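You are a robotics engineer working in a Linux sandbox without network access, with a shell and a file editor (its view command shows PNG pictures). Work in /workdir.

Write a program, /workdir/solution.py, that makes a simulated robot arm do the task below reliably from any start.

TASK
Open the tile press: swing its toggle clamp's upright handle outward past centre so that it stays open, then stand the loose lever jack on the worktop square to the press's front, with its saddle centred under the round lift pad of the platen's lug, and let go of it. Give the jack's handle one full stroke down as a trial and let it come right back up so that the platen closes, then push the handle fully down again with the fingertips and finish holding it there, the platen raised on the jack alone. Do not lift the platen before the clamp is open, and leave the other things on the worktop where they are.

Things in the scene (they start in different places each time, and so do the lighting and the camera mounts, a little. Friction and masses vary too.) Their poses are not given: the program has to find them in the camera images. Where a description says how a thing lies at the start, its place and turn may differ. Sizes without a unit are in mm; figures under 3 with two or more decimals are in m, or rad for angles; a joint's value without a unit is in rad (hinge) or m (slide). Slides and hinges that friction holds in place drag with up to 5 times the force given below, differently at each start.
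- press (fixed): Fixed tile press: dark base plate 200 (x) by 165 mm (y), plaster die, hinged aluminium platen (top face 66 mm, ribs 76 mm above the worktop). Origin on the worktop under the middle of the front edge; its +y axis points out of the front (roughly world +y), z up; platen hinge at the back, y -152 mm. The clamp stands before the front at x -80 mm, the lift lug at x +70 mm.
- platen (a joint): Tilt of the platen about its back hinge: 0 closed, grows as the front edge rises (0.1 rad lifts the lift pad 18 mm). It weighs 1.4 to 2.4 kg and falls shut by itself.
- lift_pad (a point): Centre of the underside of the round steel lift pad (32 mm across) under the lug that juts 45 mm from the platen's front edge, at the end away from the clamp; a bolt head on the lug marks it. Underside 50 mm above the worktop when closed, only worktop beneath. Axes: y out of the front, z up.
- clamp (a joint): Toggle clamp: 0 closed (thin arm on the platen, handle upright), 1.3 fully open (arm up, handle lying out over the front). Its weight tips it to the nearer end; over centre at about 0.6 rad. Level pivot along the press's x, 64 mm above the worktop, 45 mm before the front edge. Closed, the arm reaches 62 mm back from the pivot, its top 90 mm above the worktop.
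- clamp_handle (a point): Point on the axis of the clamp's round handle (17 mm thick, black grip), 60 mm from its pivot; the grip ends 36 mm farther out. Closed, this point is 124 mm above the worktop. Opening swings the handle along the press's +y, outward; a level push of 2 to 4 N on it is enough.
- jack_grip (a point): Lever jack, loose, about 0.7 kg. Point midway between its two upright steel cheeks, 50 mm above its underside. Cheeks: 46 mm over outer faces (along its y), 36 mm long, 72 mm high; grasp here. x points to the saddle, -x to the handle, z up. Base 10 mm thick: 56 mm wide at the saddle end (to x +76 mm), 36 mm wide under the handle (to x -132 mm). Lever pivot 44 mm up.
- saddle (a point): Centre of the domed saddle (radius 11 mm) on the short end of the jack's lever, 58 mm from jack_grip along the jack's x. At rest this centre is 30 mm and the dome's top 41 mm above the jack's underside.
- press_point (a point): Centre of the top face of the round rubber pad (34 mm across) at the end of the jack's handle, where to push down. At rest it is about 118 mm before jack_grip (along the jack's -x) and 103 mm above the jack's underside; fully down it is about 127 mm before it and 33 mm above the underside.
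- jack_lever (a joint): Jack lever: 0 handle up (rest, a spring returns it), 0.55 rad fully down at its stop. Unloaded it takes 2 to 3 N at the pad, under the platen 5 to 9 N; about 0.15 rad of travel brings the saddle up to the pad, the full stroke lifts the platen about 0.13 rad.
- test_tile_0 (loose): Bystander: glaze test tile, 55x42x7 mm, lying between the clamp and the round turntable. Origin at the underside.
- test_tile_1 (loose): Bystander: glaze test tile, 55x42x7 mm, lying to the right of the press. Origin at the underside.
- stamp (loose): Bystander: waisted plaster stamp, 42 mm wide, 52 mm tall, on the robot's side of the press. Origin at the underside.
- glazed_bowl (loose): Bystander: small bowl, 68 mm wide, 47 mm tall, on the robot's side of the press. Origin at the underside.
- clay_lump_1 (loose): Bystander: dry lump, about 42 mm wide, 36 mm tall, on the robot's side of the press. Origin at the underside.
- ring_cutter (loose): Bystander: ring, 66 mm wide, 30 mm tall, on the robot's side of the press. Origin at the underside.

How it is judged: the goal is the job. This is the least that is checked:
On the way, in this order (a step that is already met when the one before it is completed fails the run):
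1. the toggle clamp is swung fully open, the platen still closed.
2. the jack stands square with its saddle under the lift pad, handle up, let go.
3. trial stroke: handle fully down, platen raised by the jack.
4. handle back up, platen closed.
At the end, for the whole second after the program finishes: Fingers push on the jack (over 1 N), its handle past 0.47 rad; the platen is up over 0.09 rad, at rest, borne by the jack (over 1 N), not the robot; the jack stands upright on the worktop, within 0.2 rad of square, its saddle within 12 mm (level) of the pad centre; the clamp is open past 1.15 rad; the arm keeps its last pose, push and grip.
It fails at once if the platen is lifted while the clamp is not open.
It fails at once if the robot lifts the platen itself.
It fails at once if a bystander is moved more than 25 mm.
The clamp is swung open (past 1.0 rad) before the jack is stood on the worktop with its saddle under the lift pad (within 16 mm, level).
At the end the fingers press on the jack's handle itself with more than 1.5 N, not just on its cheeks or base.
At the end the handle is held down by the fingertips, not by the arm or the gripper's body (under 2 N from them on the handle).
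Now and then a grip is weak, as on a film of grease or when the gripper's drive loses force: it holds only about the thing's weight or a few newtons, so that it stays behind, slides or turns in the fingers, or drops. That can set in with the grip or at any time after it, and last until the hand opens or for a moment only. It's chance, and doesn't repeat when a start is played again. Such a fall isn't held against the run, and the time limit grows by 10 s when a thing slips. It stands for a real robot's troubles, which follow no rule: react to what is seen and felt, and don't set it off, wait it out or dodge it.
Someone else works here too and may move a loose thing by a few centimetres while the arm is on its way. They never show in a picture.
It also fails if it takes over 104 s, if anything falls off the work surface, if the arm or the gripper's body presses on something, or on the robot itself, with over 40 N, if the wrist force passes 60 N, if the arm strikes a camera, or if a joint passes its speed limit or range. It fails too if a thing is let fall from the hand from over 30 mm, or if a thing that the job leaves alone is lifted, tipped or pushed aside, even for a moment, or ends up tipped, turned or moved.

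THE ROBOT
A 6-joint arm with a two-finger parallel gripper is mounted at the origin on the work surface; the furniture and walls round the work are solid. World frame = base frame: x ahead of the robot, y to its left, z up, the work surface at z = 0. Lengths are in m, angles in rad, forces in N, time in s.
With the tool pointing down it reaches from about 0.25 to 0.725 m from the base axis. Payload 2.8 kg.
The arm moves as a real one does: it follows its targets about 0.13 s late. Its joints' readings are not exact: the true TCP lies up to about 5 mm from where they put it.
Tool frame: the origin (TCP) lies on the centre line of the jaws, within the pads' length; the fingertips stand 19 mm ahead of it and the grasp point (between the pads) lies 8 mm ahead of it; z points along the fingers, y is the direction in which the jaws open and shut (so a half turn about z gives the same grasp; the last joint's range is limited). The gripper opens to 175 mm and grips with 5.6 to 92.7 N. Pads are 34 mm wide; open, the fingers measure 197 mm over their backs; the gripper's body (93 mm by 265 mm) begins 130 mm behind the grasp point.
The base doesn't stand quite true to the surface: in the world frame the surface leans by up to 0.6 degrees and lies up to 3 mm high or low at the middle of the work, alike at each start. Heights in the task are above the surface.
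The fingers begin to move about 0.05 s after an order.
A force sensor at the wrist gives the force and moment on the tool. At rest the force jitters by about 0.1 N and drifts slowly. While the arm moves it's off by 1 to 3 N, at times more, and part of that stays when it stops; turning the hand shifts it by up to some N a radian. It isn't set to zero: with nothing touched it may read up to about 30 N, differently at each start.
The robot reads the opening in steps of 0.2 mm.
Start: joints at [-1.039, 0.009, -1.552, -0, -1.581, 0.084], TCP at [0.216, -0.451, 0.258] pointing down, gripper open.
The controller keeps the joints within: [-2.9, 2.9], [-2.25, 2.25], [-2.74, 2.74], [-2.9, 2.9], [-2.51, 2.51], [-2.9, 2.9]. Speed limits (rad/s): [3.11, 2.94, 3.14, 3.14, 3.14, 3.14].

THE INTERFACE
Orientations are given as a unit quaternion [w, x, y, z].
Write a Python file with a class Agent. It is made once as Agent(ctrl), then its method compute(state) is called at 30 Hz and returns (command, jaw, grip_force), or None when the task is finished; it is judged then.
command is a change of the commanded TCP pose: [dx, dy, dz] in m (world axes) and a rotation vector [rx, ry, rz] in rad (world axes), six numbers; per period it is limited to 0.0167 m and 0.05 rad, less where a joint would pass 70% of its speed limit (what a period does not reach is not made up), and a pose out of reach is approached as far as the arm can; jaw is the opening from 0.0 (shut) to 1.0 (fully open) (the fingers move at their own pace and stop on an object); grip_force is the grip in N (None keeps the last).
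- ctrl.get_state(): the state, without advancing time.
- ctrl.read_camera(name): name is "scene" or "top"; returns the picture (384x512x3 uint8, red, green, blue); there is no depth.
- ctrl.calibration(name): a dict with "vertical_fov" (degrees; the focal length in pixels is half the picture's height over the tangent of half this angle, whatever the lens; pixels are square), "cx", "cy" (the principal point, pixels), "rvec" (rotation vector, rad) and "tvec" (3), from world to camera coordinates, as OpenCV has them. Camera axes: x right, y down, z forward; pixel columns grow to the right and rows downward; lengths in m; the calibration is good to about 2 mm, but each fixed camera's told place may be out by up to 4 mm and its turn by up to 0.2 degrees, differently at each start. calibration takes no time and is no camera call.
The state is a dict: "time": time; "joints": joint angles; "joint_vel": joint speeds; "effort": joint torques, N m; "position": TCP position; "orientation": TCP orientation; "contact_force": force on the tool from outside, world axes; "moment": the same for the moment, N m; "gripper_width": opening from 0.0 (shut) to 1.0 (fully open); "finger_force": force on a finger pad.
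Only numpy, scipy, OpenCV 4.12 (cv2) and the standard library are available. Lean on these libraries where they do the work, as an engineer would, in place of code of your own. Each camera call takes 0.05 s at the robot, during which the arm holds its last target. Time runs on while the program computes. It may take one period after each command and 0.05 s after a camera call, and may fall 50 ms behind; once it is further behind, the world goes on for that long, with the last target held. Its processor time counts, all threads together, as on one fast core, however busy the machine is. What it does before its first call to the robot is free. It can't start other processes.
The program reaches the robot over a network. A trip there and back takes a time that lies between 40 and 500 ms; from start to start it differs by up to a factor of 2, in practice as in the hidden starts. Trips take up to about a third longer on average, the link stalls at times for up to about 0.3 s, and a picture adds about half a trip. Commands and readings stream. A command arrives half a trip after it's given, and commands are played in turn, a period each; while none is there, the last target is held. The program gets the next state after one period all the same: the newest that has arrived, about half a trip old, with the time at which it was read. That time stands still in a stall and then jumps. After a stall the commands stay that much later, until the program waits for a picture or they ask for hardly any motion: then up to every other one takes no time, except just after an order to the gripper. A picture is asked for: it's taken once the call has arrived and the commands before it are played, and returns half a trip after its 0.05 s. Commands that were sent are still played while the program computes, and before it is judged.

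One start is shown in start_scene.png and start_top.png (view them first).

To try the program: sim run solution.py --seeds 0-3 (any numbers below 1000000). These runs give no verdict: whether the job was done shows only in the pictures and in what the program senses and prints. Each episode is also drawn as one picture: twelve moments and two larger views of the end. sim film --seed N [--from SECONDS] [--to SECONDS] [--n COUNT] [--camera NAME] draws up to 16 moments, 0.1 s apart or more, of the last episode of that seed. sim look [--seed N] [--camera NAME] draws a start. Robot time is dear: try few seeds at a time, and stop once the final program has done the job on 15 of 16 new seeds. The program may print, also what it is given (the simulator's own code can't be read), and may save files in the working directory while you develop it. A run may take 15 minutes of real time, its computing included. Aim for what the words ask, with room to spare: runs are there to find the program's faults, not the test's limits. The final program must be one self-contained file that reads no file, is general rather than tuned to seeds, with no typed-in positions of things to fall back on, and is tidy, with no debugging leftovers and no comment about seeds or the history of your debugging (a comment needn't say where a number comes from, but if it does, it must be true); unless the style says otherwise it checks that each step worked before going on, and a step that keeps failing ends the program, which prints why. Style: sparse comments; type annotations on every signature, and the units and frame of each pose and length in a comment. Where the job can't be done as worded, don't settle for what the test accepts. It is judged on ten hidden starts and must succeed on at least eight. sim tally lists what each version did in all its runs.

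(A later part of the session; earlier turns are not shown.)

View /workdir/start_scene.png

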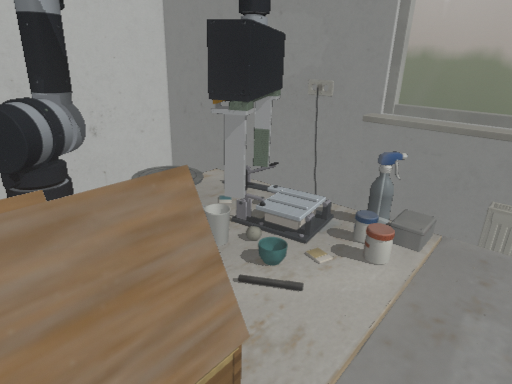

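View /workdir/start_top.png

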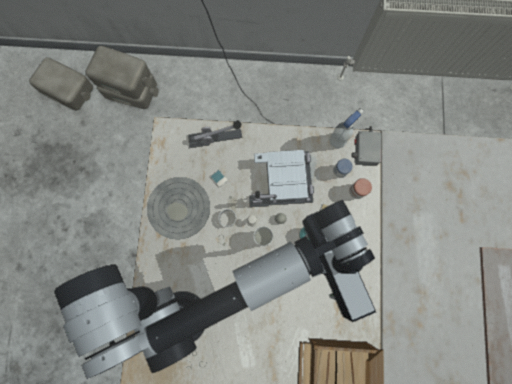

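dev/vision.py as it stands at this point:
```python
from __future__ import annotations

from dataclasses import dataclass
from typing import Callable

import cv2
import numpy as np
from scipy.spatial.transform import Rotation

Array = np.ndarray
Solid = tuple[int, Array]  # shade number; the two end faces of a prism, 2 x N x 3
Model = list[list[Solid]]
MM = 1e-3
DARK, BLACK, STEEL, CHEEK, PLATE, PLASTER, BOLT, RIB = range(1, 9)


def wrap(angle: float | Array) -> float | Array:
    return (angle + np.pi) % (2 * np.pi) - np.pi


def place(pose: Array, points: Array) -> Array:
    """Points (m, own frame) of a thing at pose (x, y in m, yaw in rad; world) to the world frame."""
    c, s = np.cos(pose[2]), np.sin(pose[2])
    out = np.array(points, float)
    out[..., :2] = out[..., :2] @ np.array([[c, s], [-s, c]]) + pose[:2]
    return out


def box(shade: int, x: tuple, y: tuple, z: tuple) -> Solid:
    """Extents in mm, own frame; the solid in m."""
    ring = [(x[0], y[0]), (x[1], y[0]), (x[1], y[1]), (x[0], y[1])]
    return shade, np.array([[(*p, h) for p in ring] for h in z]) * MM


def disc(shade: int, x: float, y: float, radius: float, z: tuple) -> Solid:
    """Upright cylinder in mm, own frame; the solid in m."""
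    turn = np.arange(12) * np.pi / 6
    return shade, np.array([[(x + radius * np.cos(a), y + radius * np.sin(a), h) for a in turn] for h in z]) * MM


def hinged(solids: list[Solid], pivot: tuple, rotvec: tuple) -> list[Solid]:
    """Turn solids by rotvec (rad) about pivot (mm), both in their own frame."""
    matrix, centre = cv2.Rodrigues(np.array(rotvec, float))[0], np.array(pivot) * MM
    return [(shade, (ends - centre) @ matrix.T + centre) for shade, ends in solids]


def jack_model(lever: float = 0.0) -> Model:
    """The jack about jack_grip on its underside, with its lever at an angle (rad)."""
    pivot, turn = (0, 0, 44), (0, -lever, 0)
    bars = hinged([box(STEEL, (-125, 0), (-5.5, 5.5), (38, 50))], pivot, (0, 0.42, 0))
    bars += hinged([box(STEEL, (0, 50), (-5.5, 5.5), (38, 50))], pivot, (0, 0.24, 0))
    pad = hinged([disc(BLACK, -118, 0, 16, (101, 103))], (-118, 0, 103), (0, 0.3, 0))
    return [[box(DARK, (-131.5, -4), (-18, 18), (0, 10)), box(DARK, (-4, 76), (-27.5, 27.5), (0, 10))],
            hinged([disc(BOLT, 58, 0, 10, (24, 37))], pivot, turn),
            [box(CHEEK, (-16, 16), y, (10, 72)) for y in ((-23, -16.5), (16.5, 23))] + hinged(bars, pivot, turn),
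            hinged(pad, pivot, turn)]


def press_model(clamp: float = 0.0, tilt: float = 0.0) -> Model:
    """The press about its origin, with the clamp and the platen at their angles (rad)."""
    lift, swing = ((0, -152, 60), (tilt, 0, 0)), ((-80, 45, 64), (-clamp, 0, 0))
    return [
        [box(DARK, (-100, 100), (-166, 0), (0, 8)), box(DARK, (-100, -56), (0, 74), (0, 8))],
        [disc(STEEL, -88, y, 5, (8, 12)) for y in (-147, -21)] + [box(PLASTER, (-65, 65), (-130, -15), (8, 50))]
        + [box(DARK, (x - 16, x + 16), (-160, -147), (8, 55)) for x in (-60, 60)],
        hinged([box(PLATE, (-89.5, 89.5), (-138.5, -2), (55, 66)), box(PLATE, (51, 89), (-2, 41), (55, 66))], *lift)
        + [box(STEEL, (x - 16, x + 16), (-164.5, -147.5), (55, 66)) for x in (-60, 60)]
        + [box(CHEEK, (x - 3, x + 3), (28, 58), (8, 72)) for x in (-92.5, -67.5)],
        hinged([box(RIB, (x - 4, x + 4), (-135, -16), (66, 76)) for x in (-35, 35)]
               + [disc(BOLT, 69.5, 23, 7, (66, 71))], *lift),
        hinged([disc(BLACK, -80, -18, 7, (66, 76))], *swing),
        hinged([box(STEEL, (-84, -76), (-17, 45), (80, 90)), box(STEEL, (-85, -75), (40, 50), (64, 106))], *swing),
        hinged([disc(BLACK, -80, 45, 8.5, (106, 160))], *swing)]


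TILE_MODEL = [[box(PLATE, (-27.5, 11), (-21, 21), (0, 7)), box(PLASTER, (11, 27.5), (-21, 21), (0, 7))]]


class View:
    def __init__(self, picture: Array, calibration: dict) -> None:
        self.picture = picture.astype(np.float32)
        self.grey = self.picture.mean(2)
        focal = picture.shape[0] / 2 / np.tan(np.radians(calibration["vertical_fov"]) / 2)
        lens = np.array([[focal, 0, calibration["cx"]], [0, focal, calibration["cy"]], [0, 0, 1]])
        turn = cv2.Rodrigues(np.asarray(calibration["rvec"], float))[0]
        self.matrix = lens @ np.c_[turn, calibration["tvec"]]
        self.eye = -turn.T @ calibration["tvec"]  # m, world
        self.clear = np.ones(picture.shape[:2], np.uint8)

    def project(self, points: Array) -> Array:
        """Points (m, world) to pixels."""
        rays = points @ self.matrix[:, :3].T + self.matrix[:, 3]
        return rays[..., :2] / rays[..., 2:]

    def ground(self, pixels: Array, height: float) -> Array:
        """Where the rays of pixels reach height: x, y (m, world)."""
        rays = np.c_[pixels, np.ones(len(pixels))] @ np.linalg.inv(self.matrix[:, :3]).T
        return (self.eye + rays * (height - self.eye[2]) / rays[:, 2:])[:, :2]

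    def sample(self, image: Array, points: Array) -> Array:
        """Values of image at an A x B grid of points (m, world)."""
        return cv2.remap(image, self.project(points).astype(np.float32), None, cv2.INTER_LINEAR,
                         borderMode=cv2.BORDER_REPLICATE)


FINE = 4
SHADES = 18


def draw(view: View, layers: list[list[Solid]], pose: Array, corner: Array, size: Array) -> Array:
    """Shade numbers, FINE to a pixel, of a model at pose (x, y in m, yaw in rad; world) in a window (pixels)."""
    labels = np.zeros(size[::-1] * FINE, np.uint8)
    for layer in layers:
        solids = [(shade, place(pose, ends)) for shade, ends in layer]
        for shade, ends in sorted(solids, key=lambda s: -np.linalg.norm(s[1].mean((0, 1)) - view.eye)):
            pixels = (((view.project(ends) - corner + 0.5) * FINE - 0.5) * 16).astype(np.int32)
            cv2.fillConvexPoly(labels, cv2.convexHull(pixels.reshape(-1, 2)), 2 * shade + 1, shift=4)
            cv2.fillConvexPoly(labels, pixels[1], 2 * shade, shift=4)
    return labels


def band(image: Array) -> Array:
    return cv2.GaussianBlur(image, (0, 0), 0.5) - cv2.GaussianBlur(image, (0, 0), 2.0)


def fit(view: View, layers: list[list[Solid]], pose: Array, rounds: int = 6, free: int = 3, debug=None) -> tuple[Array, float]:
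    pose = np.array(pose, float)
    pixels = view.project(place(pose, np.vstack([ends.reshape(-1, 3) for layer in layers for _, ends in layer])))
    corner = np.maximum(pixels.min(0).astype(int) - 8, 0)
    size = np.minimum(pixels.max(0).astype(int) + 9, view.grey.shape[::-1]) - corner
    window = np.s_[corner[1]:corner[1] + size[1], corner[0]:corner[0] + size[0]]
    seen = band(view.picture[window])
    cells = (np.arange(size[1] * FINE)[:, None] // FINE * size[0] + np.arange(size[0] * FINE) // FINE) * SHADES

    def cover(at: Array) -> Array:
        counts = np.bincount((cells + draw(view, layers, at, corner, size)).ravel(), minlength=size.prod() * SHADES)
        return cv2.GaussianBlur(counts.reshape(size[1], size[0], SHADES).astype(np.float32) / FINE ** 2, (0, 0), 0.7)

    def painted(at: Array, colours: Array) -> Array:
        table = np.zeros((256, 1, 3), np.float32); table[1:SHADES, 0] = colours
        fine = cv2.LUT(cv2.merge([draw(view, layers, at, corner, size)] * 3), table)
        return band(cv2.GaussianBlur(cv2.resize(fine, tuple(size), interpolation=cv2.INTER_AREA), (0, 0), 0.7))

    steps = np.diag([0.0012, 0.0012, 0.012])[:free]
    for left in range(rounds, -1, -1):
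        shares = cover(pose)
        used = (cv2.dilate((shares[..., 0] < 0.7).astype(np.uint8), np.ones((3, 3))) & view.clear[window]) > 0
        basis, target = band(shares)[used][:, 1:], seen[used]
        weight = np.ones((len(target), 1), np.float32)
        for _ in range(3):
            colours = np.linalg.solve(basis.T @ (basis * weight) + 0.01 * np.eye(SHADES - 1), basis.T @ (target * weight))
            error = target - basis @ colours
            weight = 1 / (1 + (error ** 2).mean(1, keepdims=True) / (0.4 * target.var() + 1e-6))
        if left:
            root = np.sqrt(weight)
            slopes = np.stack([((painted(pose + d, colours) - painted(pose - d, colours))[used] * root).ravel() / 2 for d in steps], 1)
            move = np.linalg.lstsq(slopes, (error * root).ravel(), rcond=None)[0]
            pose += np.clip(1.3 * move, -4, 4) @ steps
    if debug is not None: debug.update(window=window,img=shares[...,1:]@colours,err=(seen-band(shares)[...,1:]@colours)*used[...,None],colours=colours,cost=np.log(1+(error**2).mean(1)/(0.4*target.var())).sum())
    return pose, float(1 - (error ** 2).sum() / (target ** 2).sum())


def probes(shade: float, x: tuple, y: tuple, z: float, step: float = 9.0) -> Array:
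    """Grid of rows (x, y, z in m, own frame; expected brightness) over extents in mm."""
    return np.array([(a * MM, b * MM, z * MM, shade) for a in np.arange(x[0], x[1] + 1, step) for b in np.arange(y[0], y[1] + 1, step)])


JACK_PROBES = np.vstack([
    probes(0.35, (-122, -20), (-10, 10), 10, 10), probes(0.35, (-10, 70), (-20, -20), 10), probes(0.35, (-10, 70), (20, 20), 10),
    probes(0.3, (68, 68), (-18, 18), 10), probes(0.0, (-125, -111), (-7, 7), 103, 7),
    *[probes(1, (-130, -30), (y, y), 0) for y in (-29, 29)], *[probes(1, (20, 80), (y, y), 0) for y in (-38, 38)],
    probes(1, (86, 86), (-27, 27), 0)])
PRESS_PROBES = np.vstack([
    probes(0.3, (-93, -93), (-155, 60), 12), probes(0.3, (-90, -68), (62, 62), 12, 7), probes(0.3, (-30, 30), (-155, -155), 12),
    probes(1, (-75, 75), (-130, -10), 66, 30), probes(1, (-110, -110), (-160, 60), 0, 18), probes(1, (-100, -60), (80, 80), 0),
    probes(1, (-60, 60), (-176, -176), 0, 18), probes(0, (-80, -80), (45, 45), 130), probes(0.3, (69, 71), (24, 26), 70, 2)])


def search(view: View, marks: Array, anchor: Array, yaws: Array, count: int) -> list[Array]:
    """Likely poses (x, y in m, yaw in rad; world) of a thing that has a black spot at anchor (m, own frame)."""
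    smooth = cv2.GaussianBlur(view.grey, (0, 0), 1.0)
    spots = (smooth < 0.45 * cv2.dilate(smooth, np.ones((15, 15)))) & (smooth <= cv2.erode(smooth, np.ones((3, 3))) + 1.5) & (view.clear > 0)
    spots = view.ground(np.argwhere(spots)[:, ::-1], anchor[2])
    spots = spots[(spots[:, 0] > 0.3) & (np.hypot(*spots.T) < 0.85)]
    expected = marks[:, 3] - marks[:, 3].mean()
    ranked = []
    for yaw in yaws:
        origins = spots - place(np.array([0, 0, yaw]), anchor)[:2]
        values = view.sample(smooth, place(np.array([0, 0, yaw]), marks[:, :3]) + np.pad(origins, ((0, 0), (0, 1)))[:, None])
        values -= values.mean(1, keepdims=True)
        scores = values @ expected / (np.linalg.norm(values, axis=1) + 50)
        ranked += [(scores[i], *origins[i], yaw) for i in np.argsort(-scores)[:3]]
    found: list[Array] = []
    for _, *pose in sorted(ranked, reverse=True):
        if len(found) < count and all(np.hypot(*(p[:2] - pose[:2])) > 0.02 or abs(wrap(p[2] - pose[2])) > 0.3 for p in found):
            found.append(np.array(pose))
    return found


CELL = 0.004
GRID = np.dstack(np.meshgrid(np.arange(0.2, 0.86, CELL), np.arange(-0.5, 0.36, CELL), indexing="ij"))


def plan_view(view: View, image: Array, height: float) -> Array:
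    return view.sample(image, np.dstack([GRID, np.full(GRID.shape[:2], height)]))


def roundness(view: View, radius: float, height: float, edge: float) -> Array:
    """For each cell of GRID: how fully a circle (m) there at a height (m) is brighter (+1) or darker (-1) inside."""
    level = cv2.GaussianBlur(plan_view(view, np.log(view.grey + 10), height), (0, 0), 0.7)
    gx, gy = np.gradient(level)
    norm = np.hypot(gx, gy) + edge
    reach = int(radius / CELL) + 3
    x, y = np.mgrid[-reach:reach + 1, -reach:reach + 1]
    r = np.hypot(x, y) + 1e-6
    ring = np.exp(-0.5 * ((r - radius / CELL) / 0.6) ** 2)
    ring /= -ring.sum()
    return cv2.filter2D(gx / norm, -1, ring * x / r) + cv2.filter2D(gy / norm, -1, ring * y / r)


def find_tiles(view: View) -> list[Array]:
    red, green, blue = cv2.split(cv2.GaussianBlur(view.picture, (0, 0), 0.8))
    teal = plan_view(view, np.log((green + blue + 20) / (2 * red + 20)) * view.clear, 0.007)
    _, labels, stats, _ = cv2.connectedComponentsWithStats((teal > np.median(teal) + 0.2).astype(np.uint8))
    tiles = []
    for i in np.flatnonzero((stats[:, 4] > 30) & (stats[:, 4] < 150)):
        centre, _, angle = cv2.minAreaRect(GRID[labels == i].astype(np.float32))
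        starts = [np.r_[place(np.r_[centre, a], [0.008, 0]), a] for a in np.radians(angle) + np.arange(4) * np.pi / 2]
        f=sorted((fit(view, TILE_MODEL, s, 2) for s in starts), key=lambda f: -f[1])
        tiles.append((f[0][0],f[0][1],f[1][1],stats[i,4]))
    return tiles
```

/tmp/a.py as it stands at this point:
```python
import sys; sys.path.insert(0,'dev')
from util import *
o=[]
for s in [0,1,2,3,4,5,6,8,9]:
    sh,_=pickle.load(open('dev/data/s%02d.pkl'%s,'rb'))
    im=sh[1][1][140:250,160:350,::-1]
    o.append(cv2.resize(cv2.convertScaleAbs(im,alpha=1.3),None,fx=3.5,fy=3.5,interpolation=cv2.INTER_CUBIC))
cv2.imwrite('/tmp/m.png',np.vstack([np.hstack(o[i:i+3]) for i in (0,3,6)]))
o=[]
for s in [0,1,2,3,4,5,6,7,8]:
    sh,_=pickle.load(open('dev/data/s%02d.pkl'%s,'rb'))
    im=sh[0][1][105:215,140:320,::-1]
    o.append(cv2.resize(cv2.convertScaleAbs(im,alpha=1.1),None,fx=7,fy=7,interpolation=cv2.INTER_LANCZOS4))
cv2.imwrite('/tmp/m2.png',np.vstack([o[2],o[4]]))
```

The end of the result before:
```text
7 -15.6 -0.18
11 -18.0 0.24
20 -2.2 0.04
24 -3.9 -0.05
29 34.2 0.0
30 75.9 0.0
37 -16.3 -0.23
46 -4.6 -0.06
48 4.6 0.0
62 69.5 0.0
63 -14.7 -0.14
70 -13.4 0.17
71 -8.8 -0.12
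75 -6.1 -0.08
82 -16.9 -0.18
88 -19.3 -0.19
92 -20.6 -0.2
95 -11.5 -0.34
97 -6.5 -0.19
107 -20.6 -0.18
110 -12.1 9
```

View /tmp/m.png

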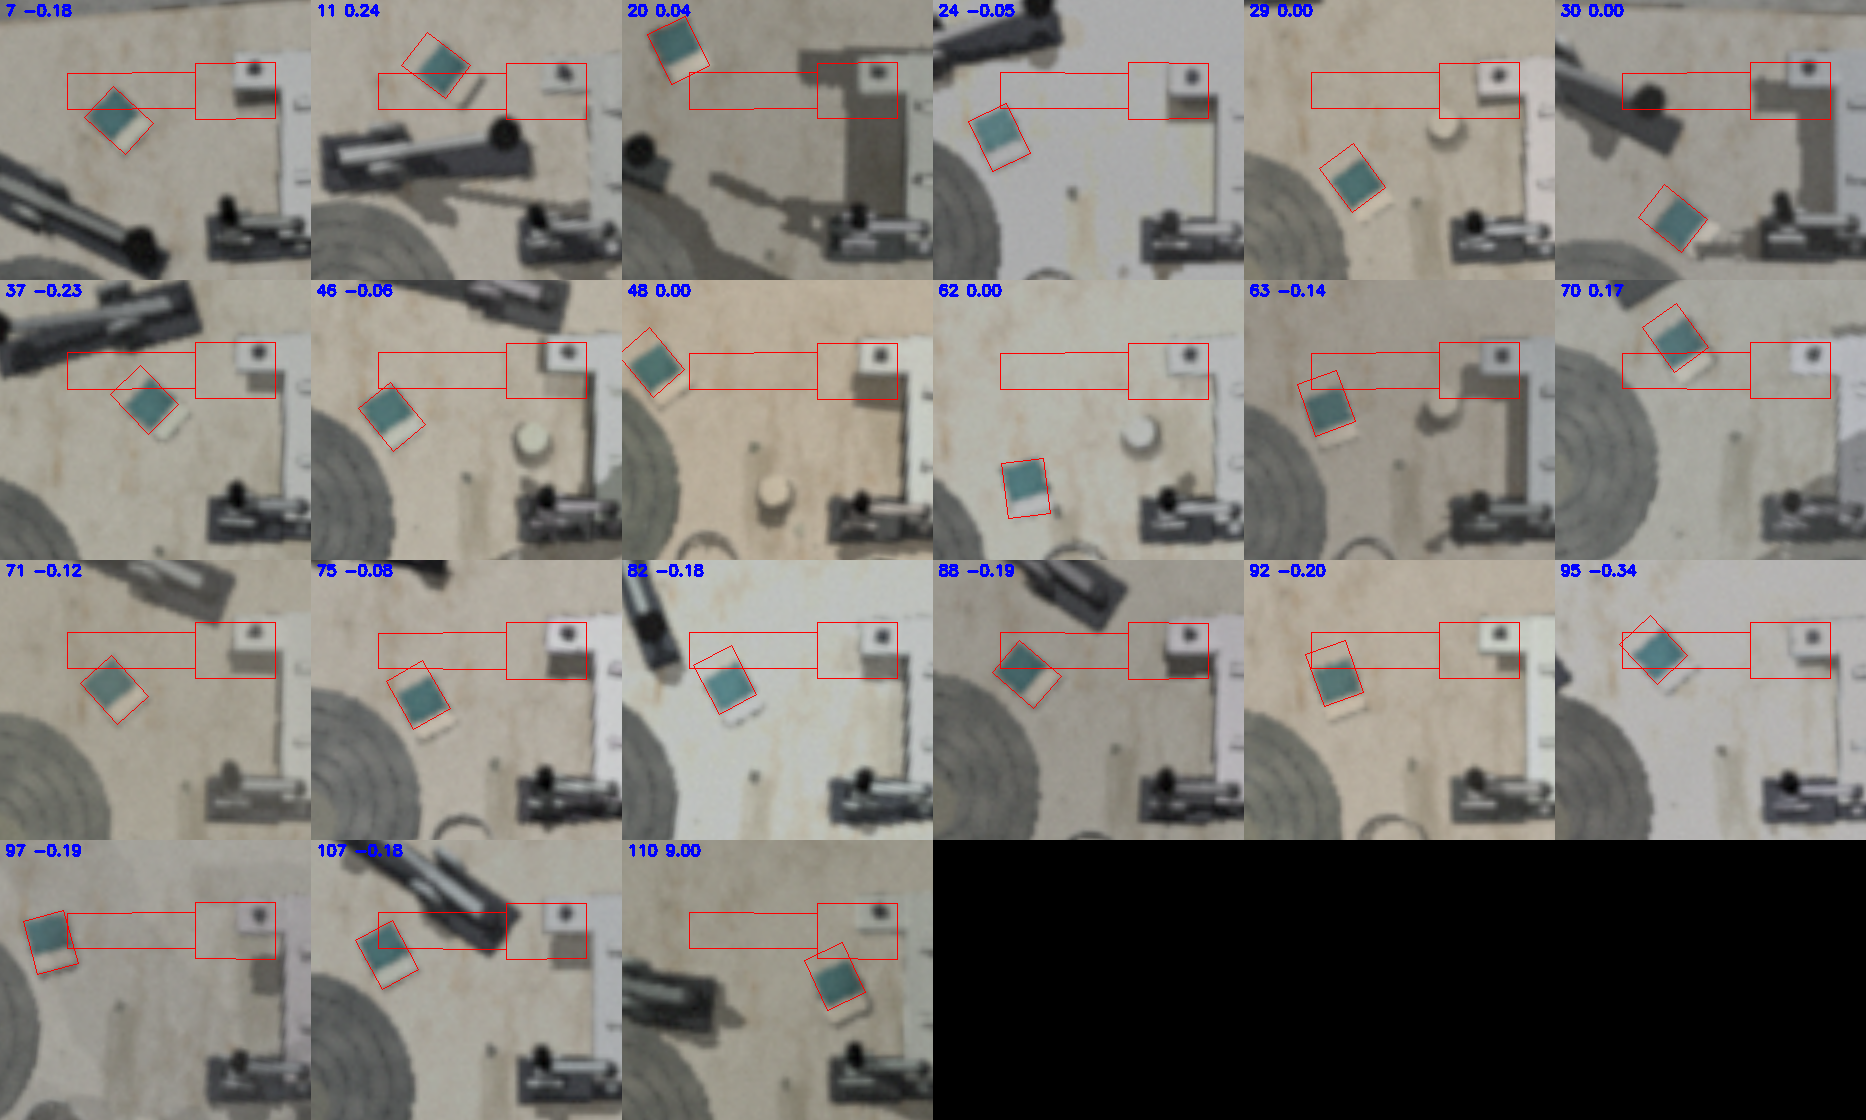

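```bash
cd /workdir; cat > dev/t4.py <<'E'
import sys,pickle; sys.path.insert(0,'dev')
from vision import *
L=pickle.load(open('dev/looks/all.pkl','rb')); R=pickle.load(open('dev/looks/poses.pkl','rb'))
ims=[];st=[];F=[]
for s,(j,p,T) in enumerate(R):
    v=View(*L[s])
    for t in T:
        t=t[0]
        if t[1]<-.25: continue
        c=place(t,[-.008,0]); a=min(t[2]+np.arange(4)*np.pi/2,key=lambda a:abs(wrap(a+2.65)))
        q,sc=fit(v,[[box(PLATE,(-19,19),(-21,21),(6,7))]],np.r_[c,a],3)
        X,Y=np.meshgrid(np.arange(-.05,.0501,.001),np.arange(-.05,.0501,.001),indexing='ij')
        im=v.sample(v.picture,place(q,np.dstack([X,Y,0*X+.007]))); ims.append(im)
        g=np.log(im+5); f=[]
        for k in range(4):
            r=np.rot90(g,-k) ; f.append(r[75:83,36:65].mean((0,1)))
        f=np.array(f); F.append((s,f))
        b=f.mean(1); 
        if b[0]-b[1:].max()<.04: print(s,(b-np.median(b)).round(3),(f[:,2]-f[:,0]).round(2))
m=np.median([i/np.median(i) for i in ims],0)*150; print((m[:,50,0]).round()); print(m[45,:,0].round())
o=[np.clip(i,0,255) for i in ims[:111]]+[m]; o+=[m*0]*(-len(o)%16)
cv2.imwrite('/tmp/m.png',np.vstack([np.hstack(o[i:i+16]) for i in range(0,len(o),16)])[...,::-1])
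E
python3 dev/t4.py
```

View /tmp/m.png

```text
4 [ 0.032  0.01  -0.01  -0.038] [ 0.02 -0.04 -0.09 -0.11]
5 [ 0.035 -0.036  0.001 -0.001] [ 0.   -0.14 -0.09 -0.09]
6 [ 0.013  0.001 -0.001 -0.002] [ 0.   -0.04 -0.05 -0.04]
8 [ 0.033 -0.006  0.006 -0.01 ] [-0.03 -0.12 -0.11 -0.12]
9 [ 0.039 -0.009  0.008 -0.008] [-0.08 -0.1  -0.1  -0.1 ]
11 [-0.004 -0.037  0.018  0.004] [-0.11 -0.11 -0.09 -0.09]
15 [ 0.03   0.009 -0.038 -0.009] [ 0.   -0.06 -0.14 -0.08]
22 [ 0.032  0.015 -0.015 -0.029] [-0.02 -0.09 -0.14 -0.15]
23 [ 0.008 -0.059 -0.005  0.005] [-0.17 -0.15 -0.15 -0.14]
24 [-0.003  0.003  0.01  -0.007] [ 0.01  0.   -0.   -0.03]
25 [ 0.026 -0.002 -0.006  0.002] [-0.12 -0.1  -0.13 -0.1 ]
30 [ 0.007 -0.007  0.029 -0.025] [-0.09 -0.06 -0.06 -0.09]
32 [ 0.011  0.004 -0.004 -0.632] [ 0.01  0.01 -0.04  0.  ]
33 [ 0.041 -0.01   0.01  -0.037] [-0.01 -0.03 -0.03 -0.05]
36 [ 0.031 -0.013  0.001 -0.001] [-0.06 -0.14 -0.13 -0.11]
37 [ 0.048  0.01  -0.01  -0.022] [-0.07 -0.09 -0.1  -0.1 ]
38 [ 0.038  0.001 -0.001 -0.045] [-0.03 -0.08 -0.08 -0.1 ]
45 [ 0.007  0.003 -0.059 -0.003] [-0.13 -0.11 -0.17 -0.11]
51 [ 0.039 -0.018  0.    -0.   ] [-0.02 -0.14 -0.12 -0.11]
52 [ 0.048 -0.05   0.011 -0.011] [-0.13 -0.11 -0.11 -0.11]
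59 [ 0.037 -0.01  -0.     0.   ] [-0.03 -0.07 -0.08 -0.08]
60 [ 0.    -0.     0.013 -0.149] [-0.11 -0.09 -0.09 -0.07]
62 [ 0.028 -0.004 -0.041  0.004] [ 0.01 -0.06 -0.12 -0.05]
64 [ 0.009 -0.004  0.004 -0.011] [ 0.   -0.05 -0.04 -0.03]
67 [ 0.038 -0.046  0.009 -0.009] [-0.15 -0.19 -0.14 -0.14]
68 [ 0.018 -0.018  0.026 -0.019] [-0.1  -0.08 -0.08 -0.08]
73 [ 0.036 -0.     0.    -0.004] [-0.09 -0.07 -0.07 -0.07]
76 [ 0.015 -0.015  0.023 -0.026] [-0.06 -0.05 -0.03 -0.05]
77 [ 0.031  0.336 -0.075 -0.031] [-0.14 -0.12 -0.15 -0.07]
78 [ 0.042 -0.003  0.003 -0.036] [-0.03  0.03  0.03  0.03]
82 [ 0.001  0.002 -0.001 -0.006] [ 0.01 -0.01 -0.03 -0.02]
83 [ 0.032  0.001 -0.027 -0.001] [-0.02 -0.07 -0.11 -0.08]
87 [ 0.035 -0.095  0.016 -0.016] [-0.14 -0.16 -0.12 -0.12]
90 [ 0.019  0.276 -0.019 -0.052] [-0.1  -0.08 -0.08 -0.08]
93 [ 0.02  -0.008 -0.034  0.008] [-0.01 -0.08 -0.11 -0.07]
95 [-0.003 -0.011  0.008  0.003] [-0.01 -0.05 -0.03 -0.02]
96 [ 0.138  0.107 -0.255 -0.107] [-0.08 -0.06 -0.06 -0.04]
97 [ 0.005 -0.022  0.008 -0.005] [-0.08 -0.06 -0.06 -0.08]
98 [ 0.022 -0.041  0.004 -0.004] [-0.   -0.11 -0.07 -0.08]
100 [ 0.021 -0.032  0.007 -0.007] [-0.13 -0.15 -0.13 -0.13]
102 [ 0.028  0.015 -0.015 -0.027] [-0.09 -0.06 -0.1  -0.1 ]
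103 [ 0.046 -0.036  0.008 -0.008] [-0.03 -0.09 -0.07 -0.08]
106 [-0.112 -0.245  0.112  0.164] [-0.1  -0.12 -0.08 -0.08]
107 [ 0.038 -0.004 -0.003  0.003] [-0.03 -0.08 -0.09 -0.08]
110 [ 0.009 -0.013  0.013 -0.009] [-0.13 -0.12 -0.12 -0.11]
[160. 160. 160. 160. 160. 161. 160. 161. 161. 161. 161. 162. 162. 162.
 162. 162. 161. 161. 162. 162. 162. 162. 162. 163. 163. 162. 161. 159.
 154. 147. 140. 131. 121. 112. 101.  93.  86.  81.  77.  75.  75.  75.
  75.  75.  76.  76.  77.  77.  77.  76.  76.  77.  77.  77.  77.  77.
  76.  76.  75.  74.  74.  74.  77.  81.  87.  96. 107. 119. 132. 143.
 155. 162. 169. 173. 175. 177. 177. 176. 176. 174. 173. 169. 165. 159.
 153. 149. 147. 146. 146. 147. 150. 154. 157. 159. 161. 161. 162. 162.
 162. 163. 163.]
[123. 132. 140. 144. 150. 152. 153. 154. 154. 154. 155. 155. 155. 156.
 157. 157. 158. 158. 159. 159. 160. 160. 160. 160. 157. 154. 149. 142.
 133. 124. 115. 106.  97.  90.  84.  80.  76.  75.  75.  75.  75.  75.
  76.  76.  76.  76.  76.  76.  76.  76.  76.  76.  76.  76.  76.  76.
  76.  75.  75.  75.  74.  74.  74.  74.  76.  79.  81.  87.  94. 103.
 114. 125. 135. 144. 151. 156. 160. 161. 162. 163. 162. 162. 162. 162.
 161. 161. 161. 161. 161. 161. 161. 161. 161. 161. 161. 161. 161. 161.
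 161. 161. 162.]
[ WARN:0@1.813] global loadsave.cpp:1063 imwrite_ Unsupported depth image for selected encoder is fallbacked to CV_8U.
```

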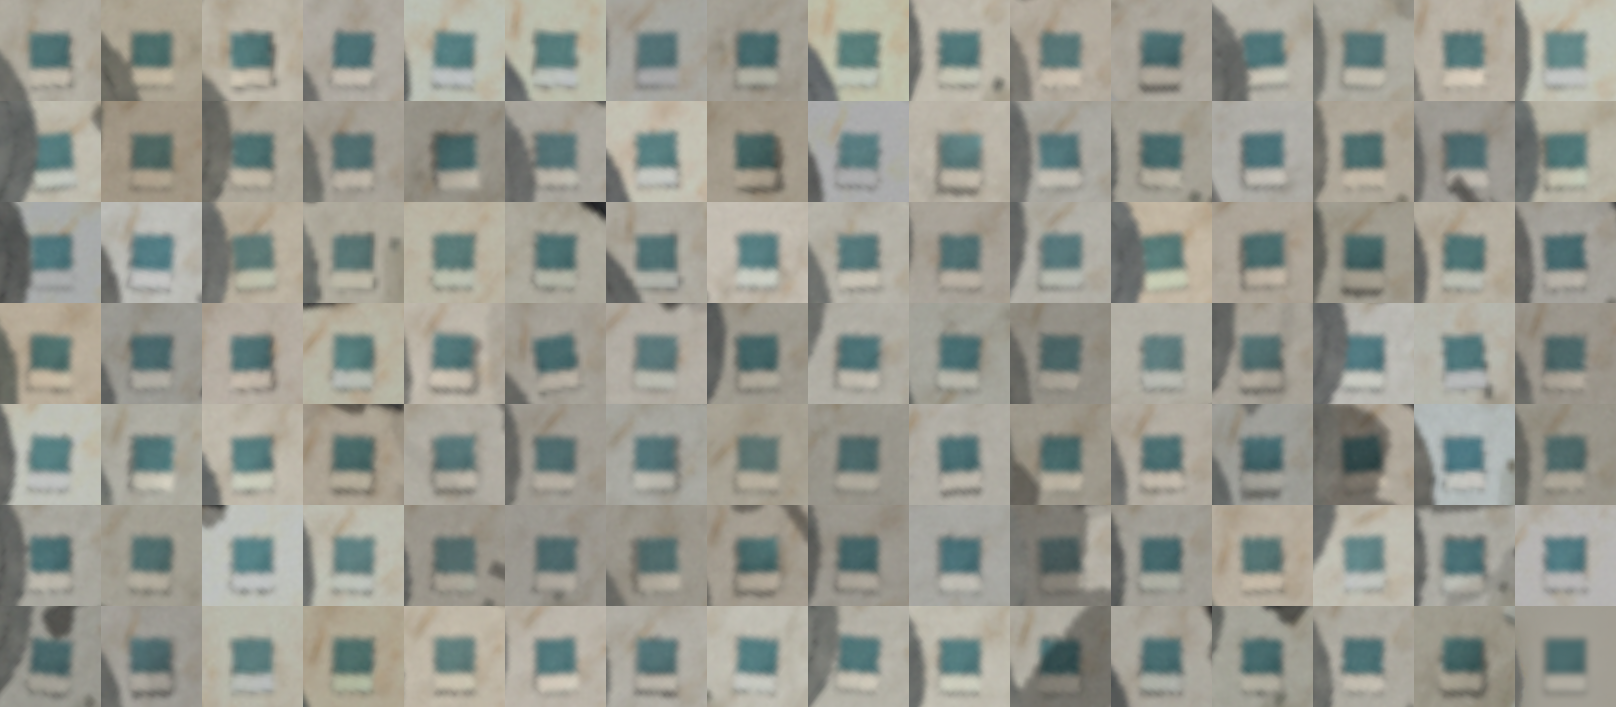

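```bash
cd /workdir; python3 - <<'E'
s=open('dev/vision.py').read()
s=s.replace("smooth < 0.45 *","smooth < 0.62 *")
a=s.index("TILE_MODEL"); b=s.index("class View")
s=s[:a]+'''GLAZE_MODEL = [[box(PLATE, (-18, 18), (-20, 20), (6, 7))]]
STAMP_MODEL = [[disc(PLASTER, 0, 0, 20, (0, 3))], [disc(PLASTER, 0, 0, 15, (3, 48))], [disc(PLATE, 0, 0, 17, (50, 52))]]


'''+s[b:]
a=s.index("def roundness")
s=s[:a]+'''def roundness(view: View, image: Array, radius: float, height: float, faint: float) -> Array:
    gx, gy = np.gradient(cv2.GaussianBlur(plan_view(view, image, height), (0, 0), 0.7))
    norm = np.hypot(gx, gy) + faint
    reach = int(radius / CELL) + 3
    x, y = np.mgrid[-reach:reach + 1, -reach:reach + 1]
    r = np.hypot(x, y) + 1e-6
    ring = np.exp(-0.5 * ((r - radius / CELL) / 0.6) ** 2)
    ring /= -ring.sum()
    return cv2.filter2D(gx / norm, -1, ring * x / r) + cv2.filter2D(gy / norm, -1, ring * y / r)


def find_tiles(view: View) -> list[Array]:
    red, green, blue = cv2.split(cv2.GaussianBlur(view.picture, (0, 0), 0.8))
    teal = plan_view(view, np.log((green + blue + 20) / (2 * red + 20)) * view.clear, 0.007)
    _, labels, stats, _ = cv2.connectedComponentsWithStats((teal > np.median(teal) + 0.2).astype(np.uint8))
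    strips = np.array([[(x, y, 7) for y in range(-15, 16, 3)] for x in (29, 38, 46)]) * MM
    tiles = []
    for i in np.flatnonzero((stats[:, 4] > 25) & (stats[:, 4] < 130)):
        centre, _, angle = cv2.minAreaRect(GRID[labels == i].astype(np.float32))
        glaze, sc = fit(view, GLAZE_MODEL, np.r_[centre, np.radians(angle)], 4)
        sides = [glaze + (0, 0, k * np.pi / 2) for k in range(4)]
        ends = [np.log(view.sample(view.grey, place(side, strips)) + 5) for side in sides]
        rims = [np.percentile(np.minimum(bare - rim, 0.08) + np.minimum(beyond - rim, 0.04), 30) for bare, rim, beyond in ends]
        best = sides[int(np.argmax(rims))]
        tiles.append((np.r_[place(best, [0.0095, 0]), best[2]],sc,np.sort(rims)[-1],np.sort(rims)[-2]))
    return tiles
'''
open('dev/vision.py','w').write(s)
E
cat > dev/t2.py <<'E'
import sys,pickle,glob,time; sys.path.insert(0,'dev')
from vision import *
from multiprocessing import Pool
cv2.setNumThreads(1)
L=pickle.load(open('dev/looks/all.pkl','rb'))
def rel(p,q): return place(np.array([0,0,-p[2]]),q-p[:2])
def one(s):
    v=View(*L[s])
    J=sorted((fit(v,jack_model(),c) for c in search(v,JACK_PROBES,np.array([-.118,0,.103]),np.arange(0,6.28,.07),2)),key=lambda f:-f[1])
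    P=sorted((fit(v,press_model(),c) for c in search(v,PRESS_PROBES,np.array([-.08,.045,.13]),np.arange(-.6,.6,.04),2)),key=lambda f:-f[1])
    T=find_tiles(v); p=P[0][0]; out='';pics=[]
    if min(J[0][1],P[0][1])<.65: out+=' LOW %.2f %.2f'%(J[0][1],P[0][1])
    T=[t for t in T if rel(p,t[0][:2])[1]>0]
    if len(T)!=1: out+=' tiles %d'%len(T)
    for t,a,b,n in T:
        if abs(wrap(t[2]+2.65))>.8: out+=' T %.2f %.3f %.3f'%(a,b,n)
    lg=np.log(v.picture+10); q=rel(p,GRID)
    r=roundness(v,lg[...,2]-lg[...,0],.113,.06,.01)-roundness(v,lg.mean(2),.113,.06,.02); r[q[...,1]<.1]=0
    i=np.unravel_index(r.argmax(),r.shape)
    if r[i]<.9 or np.hypot(*(GRID[i]-[.384,.04]))>.007: out+=' W %s %.2f'%(GRID[i].round(3),r[i])
    r=roundness(v,lg.mean(2),.017,.052,.02); r[(q[...,1]<.03)|(GRID[...,0]>.72)|(GRID[...,1]>.1)|(GRID[...,0]<.3)]=0
    pk=np.argwhere((r==cv2.dilate(r,np.ones((5,5))))&(r>.35))
    for i in pk:
        d={};f,sc=fit(v,STAMP_MODEL,np.r_[GRID[tuple(i)],0],3,2,d); c=d['colours'].mean(1)
        X,Y=np.meshgrid(np.arange(.04,-.04,-.001),np.arange(.04,-.04,-.001),indexing='ij')
        pics.append((sc,s,r[tuple(i)],c[2*PLATE-1],rel(p,f[:2]),v.sample(v.picture,np.dstack([X+f[0],Y+f[1],0*X+.052]))))
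    return ('%3d'%s+out+'\n' if out else ''),(J[0][0],p,T),pics
with Pool(4) as p: R=p.map(one,sorted(L))
print(''.join(r[0] for r in R)); pickle.dump([r[1] for r in R],open('dev/looks/poses.pkl','wb'))
pics=sorted([x for r in R for x in r[2]],key=lambda x:-x[0]); print(len(pics)); o=[]
for sc,s,r,c,q,im in pics[:112]:
    im=cv2.resize(im,(120,120)).astype(np.uint8); cv2.putText(im,'%d %.2f %.2f'%(s,sc,r),(0,10),0,.4,(255,0,0)); cv2.putText(im,'%d  %d,%d'%(c,*(q*1e3)),(0,116),0,.4,(255,0,0)); o.append(im)
o+=[o[0]*0]*(-len(o)%16)
cv2.imwrite('/tmp/m2.png',np.vstack([np.hstack(o[i:i+16]) for i in range(0,len(o),16)])[...,::-1])
E
export OMP_NUM_THREADS=1 OPENBLAS_NUM_THREADS=1; python3 dev/t2.py; python3 dev/t3.py
```

View /tmp/m2.png

```text
 20 W [0.384 0.044] 0.60
 24 W [0.384 0.04 ] 0.86
 25 LOW 0.86 0.65
 30 T 0.80 -0.016 -0.033
 32 W [0.384 0.04 ] 0.89
 72 LOW 0.87 0.64
 78 LOW 0.59 0.66 W [0.388 0.04 ] 0.47
 95 W [0.384 0.04 ] 0.86
111 T 0.73 0.046 0.028

2682
7 -15.1 -0.18
11 -20.8 0.36
20 -3.0 0.04
24 -2.7 -0.04
29 47.7 0.0
30 71.9 0.0
37 -8.9 -0.15
46 -3.5 -0.05
48 -3.3 -0.09
62 71.1 0.0
63 -2.2 -0.04
70 -20.6 0.28
71 -8.3 -0.11
79 134.6 0.0
82 -5.8 -0.09
88 -19.6 -0.18
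92 -8.9 -0.1
95 -19.5 -0.3
97 -6.9 -0.19
107 -19.4 -0.17
110 -0.5 -0.14
```

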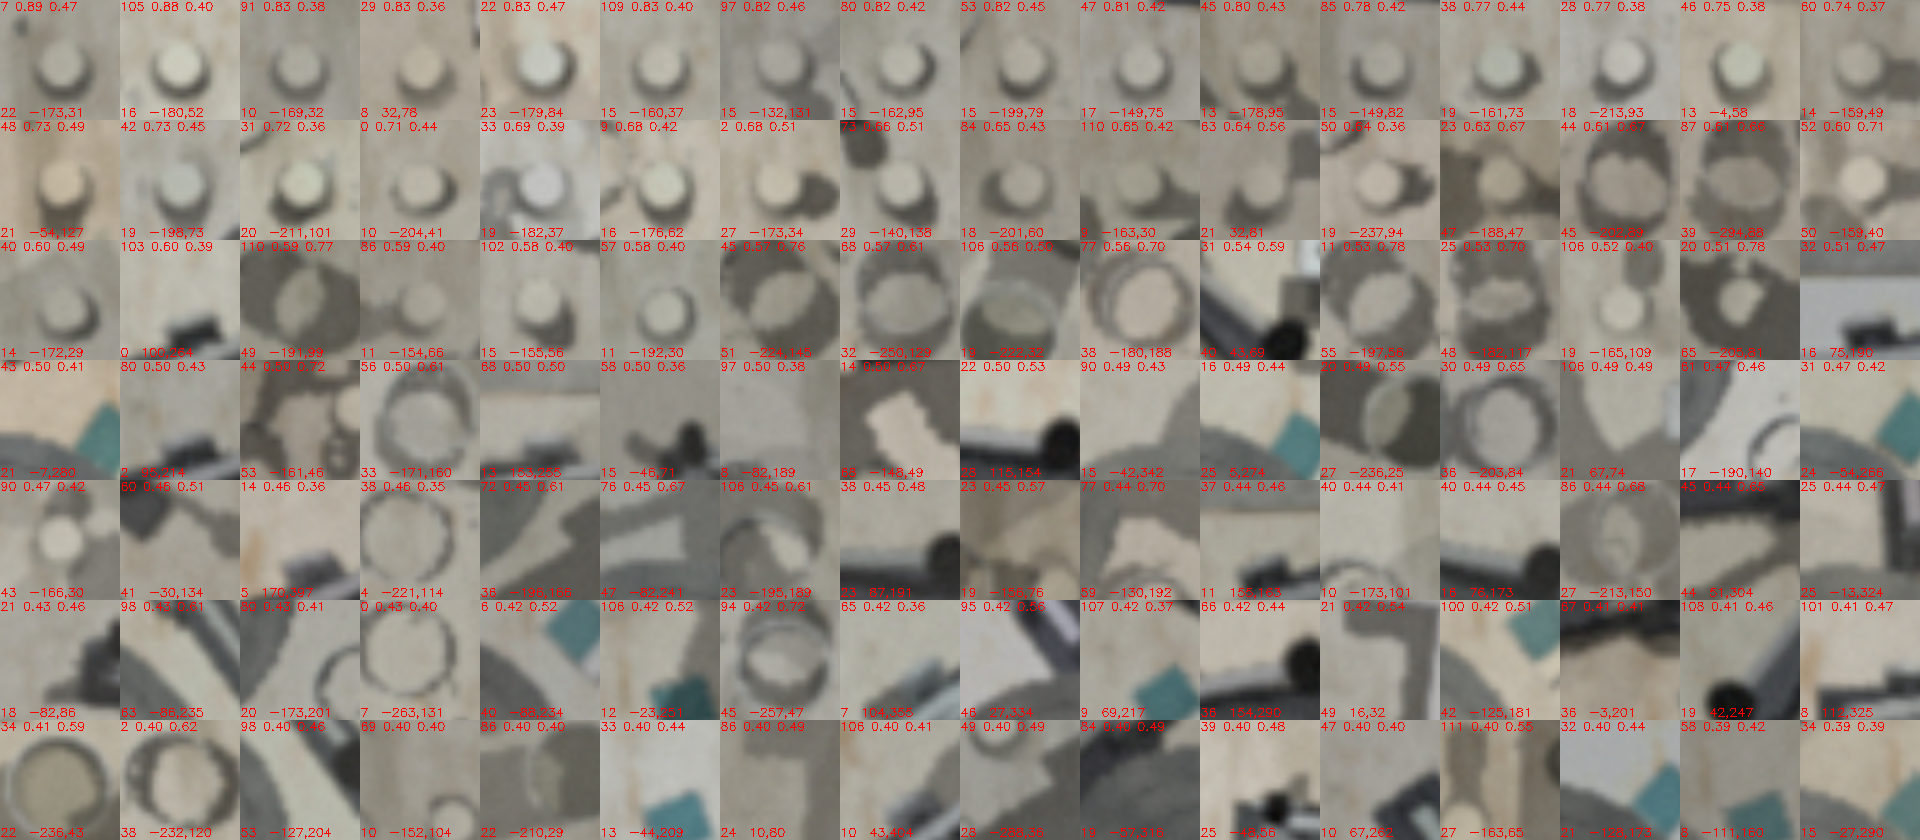

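```bash
cd /workdir; cat > dev/t5.py <<'E'
import sys,pickle; sys.path.insert(0,'dev')
from vision import *
def arm(state):
    tool=Rotation.from_quat(np.roll(state['orientation'],-1)).as_matrix(); q=state['joints']
    tip=state['position']-(0,0,.019); half=87.5*state['gripper_width']
    hand=[box(0,(-17,17),(s*half,s*(half+11)),(0,141)) for s in(-1,1)]+[box(0,(-47,47),(-133,133),(141,250)),box(0,(-25,25),(-100,100),(122,141)),disc(0,0,0,50,(250,380))]
    fore=hinged([box(0,(-500,0),(-55,55),(380,490))],(0,0,435),(0,-(q[2]-q[1]+np.pi/2),0))
    wrist=[box(0,(-60,60),(-60,150),(375,495))]
    H=np.r_[tip[:2],np.arctan2(tool[1,0],tool[0,0])]
    out=[place(H,e)+(0,0,tip[2]) for _,e in hand]+[place(np.r_[tip[:2],q[0]],e)+(0,0,tip[2]) for _,e in wrist]
    return out+[place(np.r_[tip[:2],q[0]],e+(0,.042,0))+(0,0,tip[2]) for _,e in fore]
sh,_=pickle.load(open('dev/data/p00.pkl','rb')); o=[]
for n,im,c,st in sh:
    v=View(im,c); im=cv2.resize(im,None,fx=2,fy=2)
    for e in arm(st): cv2.polylines(im,[cv2.convexHull((v.project(e).reshape(-1,2)*2+.5).astype(np.int32))],True,(255,0,0))
    if n=='scene':
        for h in (.05,.07):
            cc=View(*sh[0][1:3]).ground(View(*sh[0][1:3]).project(np.array([[.384,.04,.06]])),h)[0]
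            a=np.linspace(0,6.3,50); cv2.polylines(im,[(v.project(np.c_[cc[0]+.113*np.cos(a),cc[1]+.113*np.sin(a),0*a+h])*2+.5).astype(np.int32)],True,(0,255,0))
    o.append(im)
cv2.imwrite('/tmp/m.png',np.vstack([np.hstack(o[:2]),np.hstack(o[2:])])[...,::-1])
E
python3 dev/t5.py
```

View /tmp/m.png

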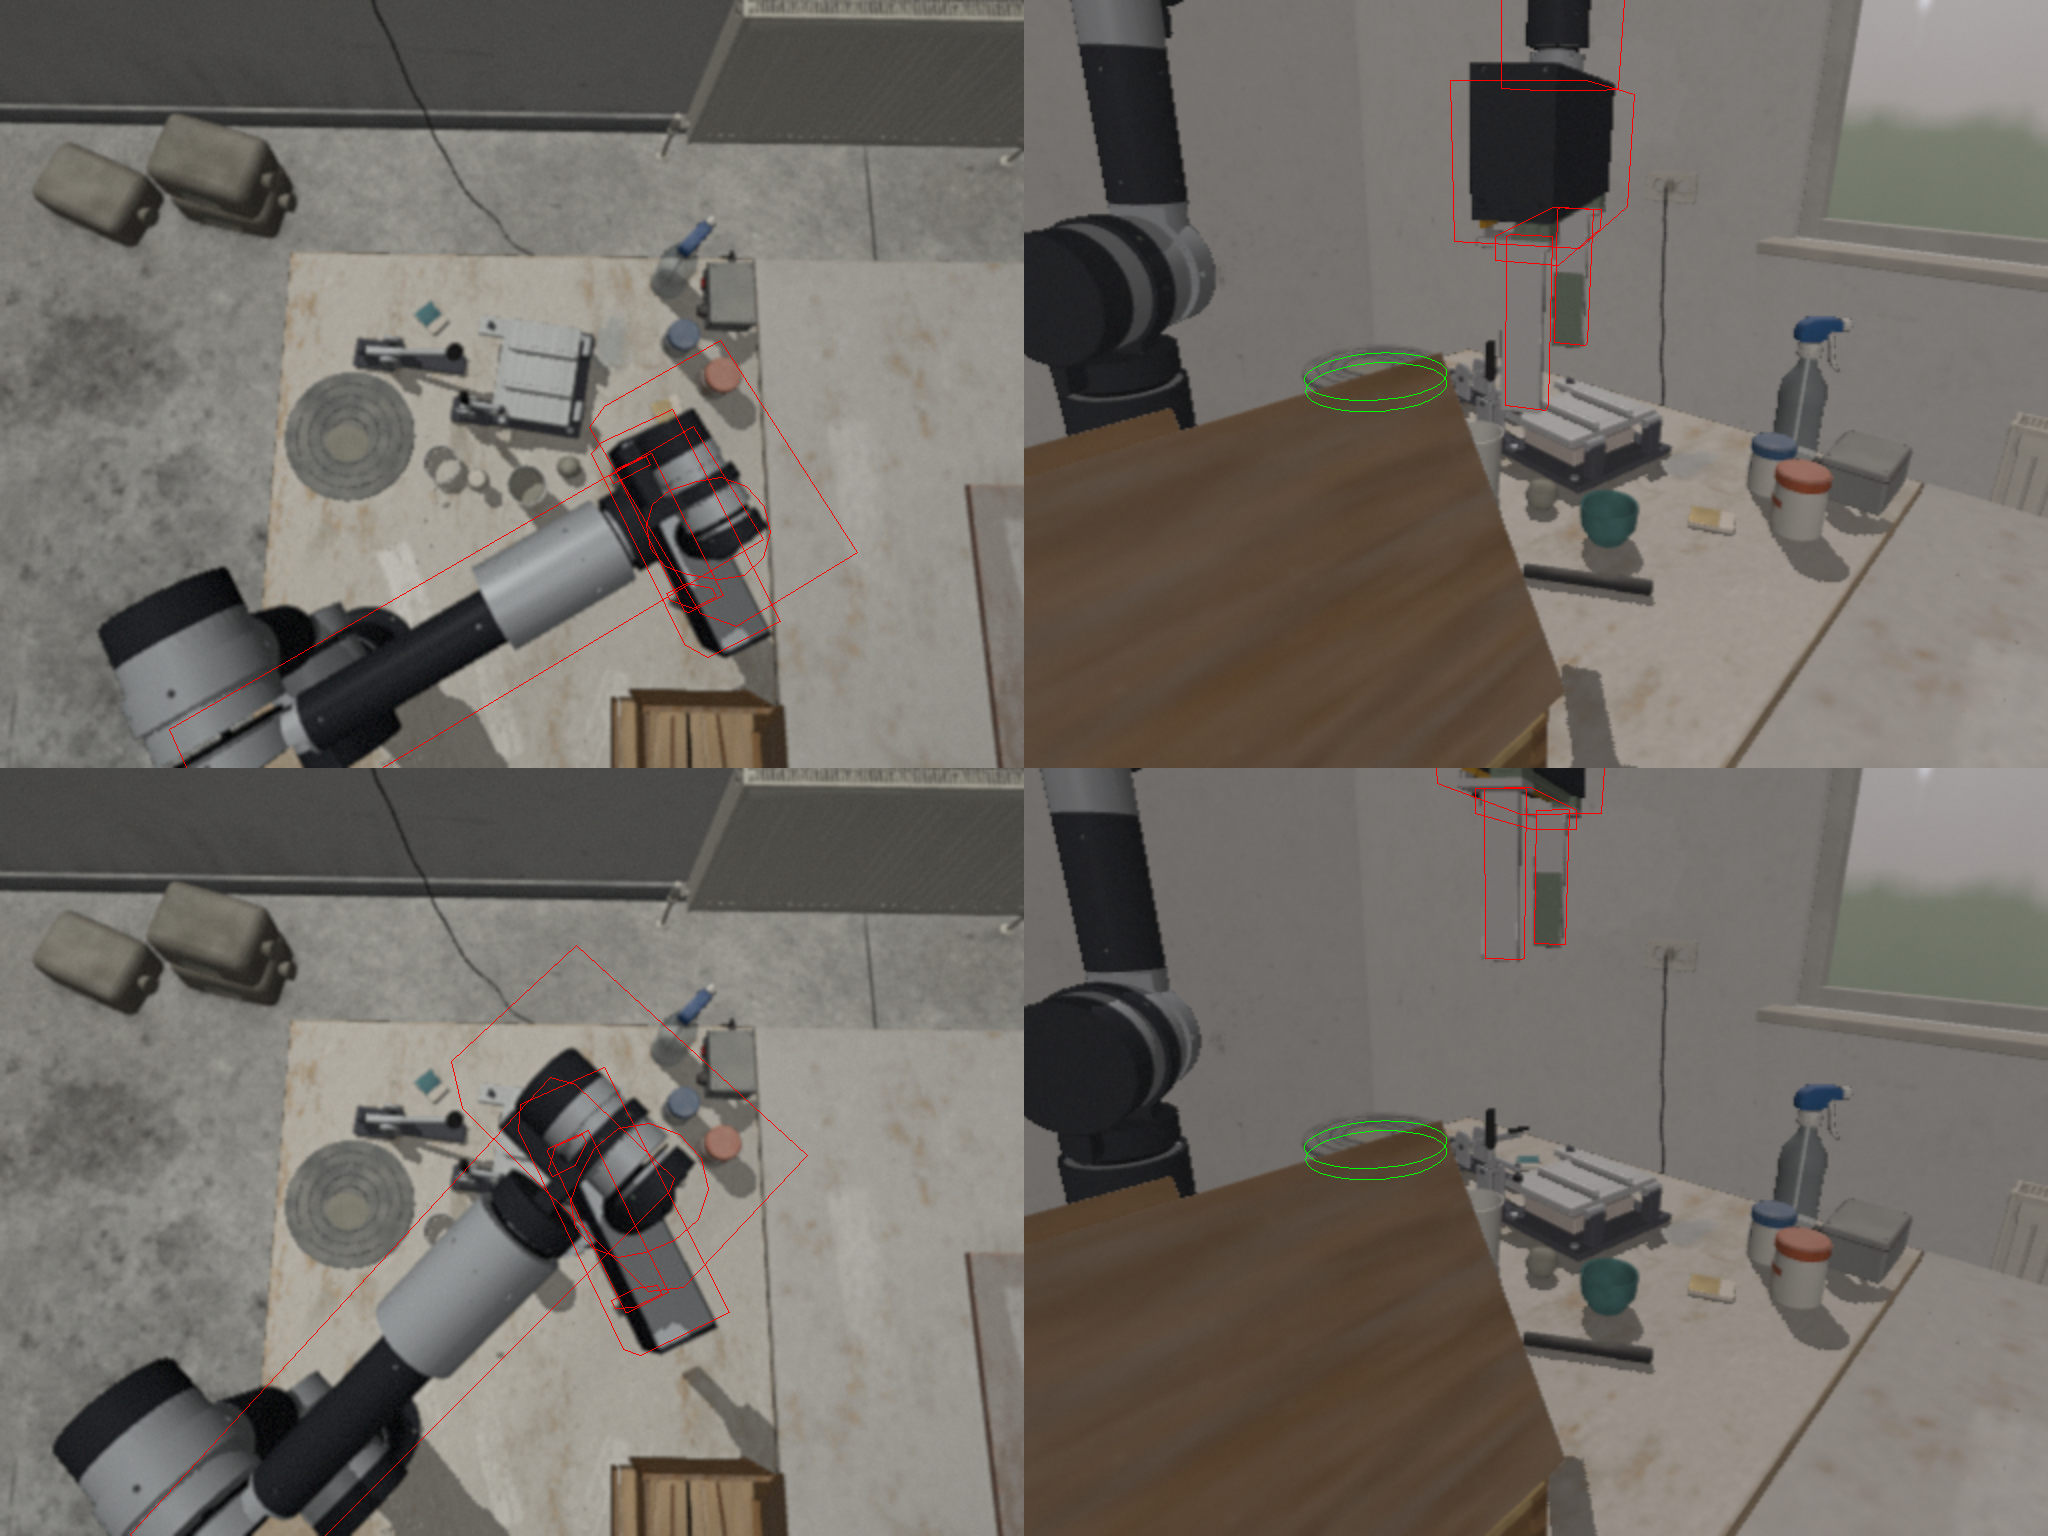

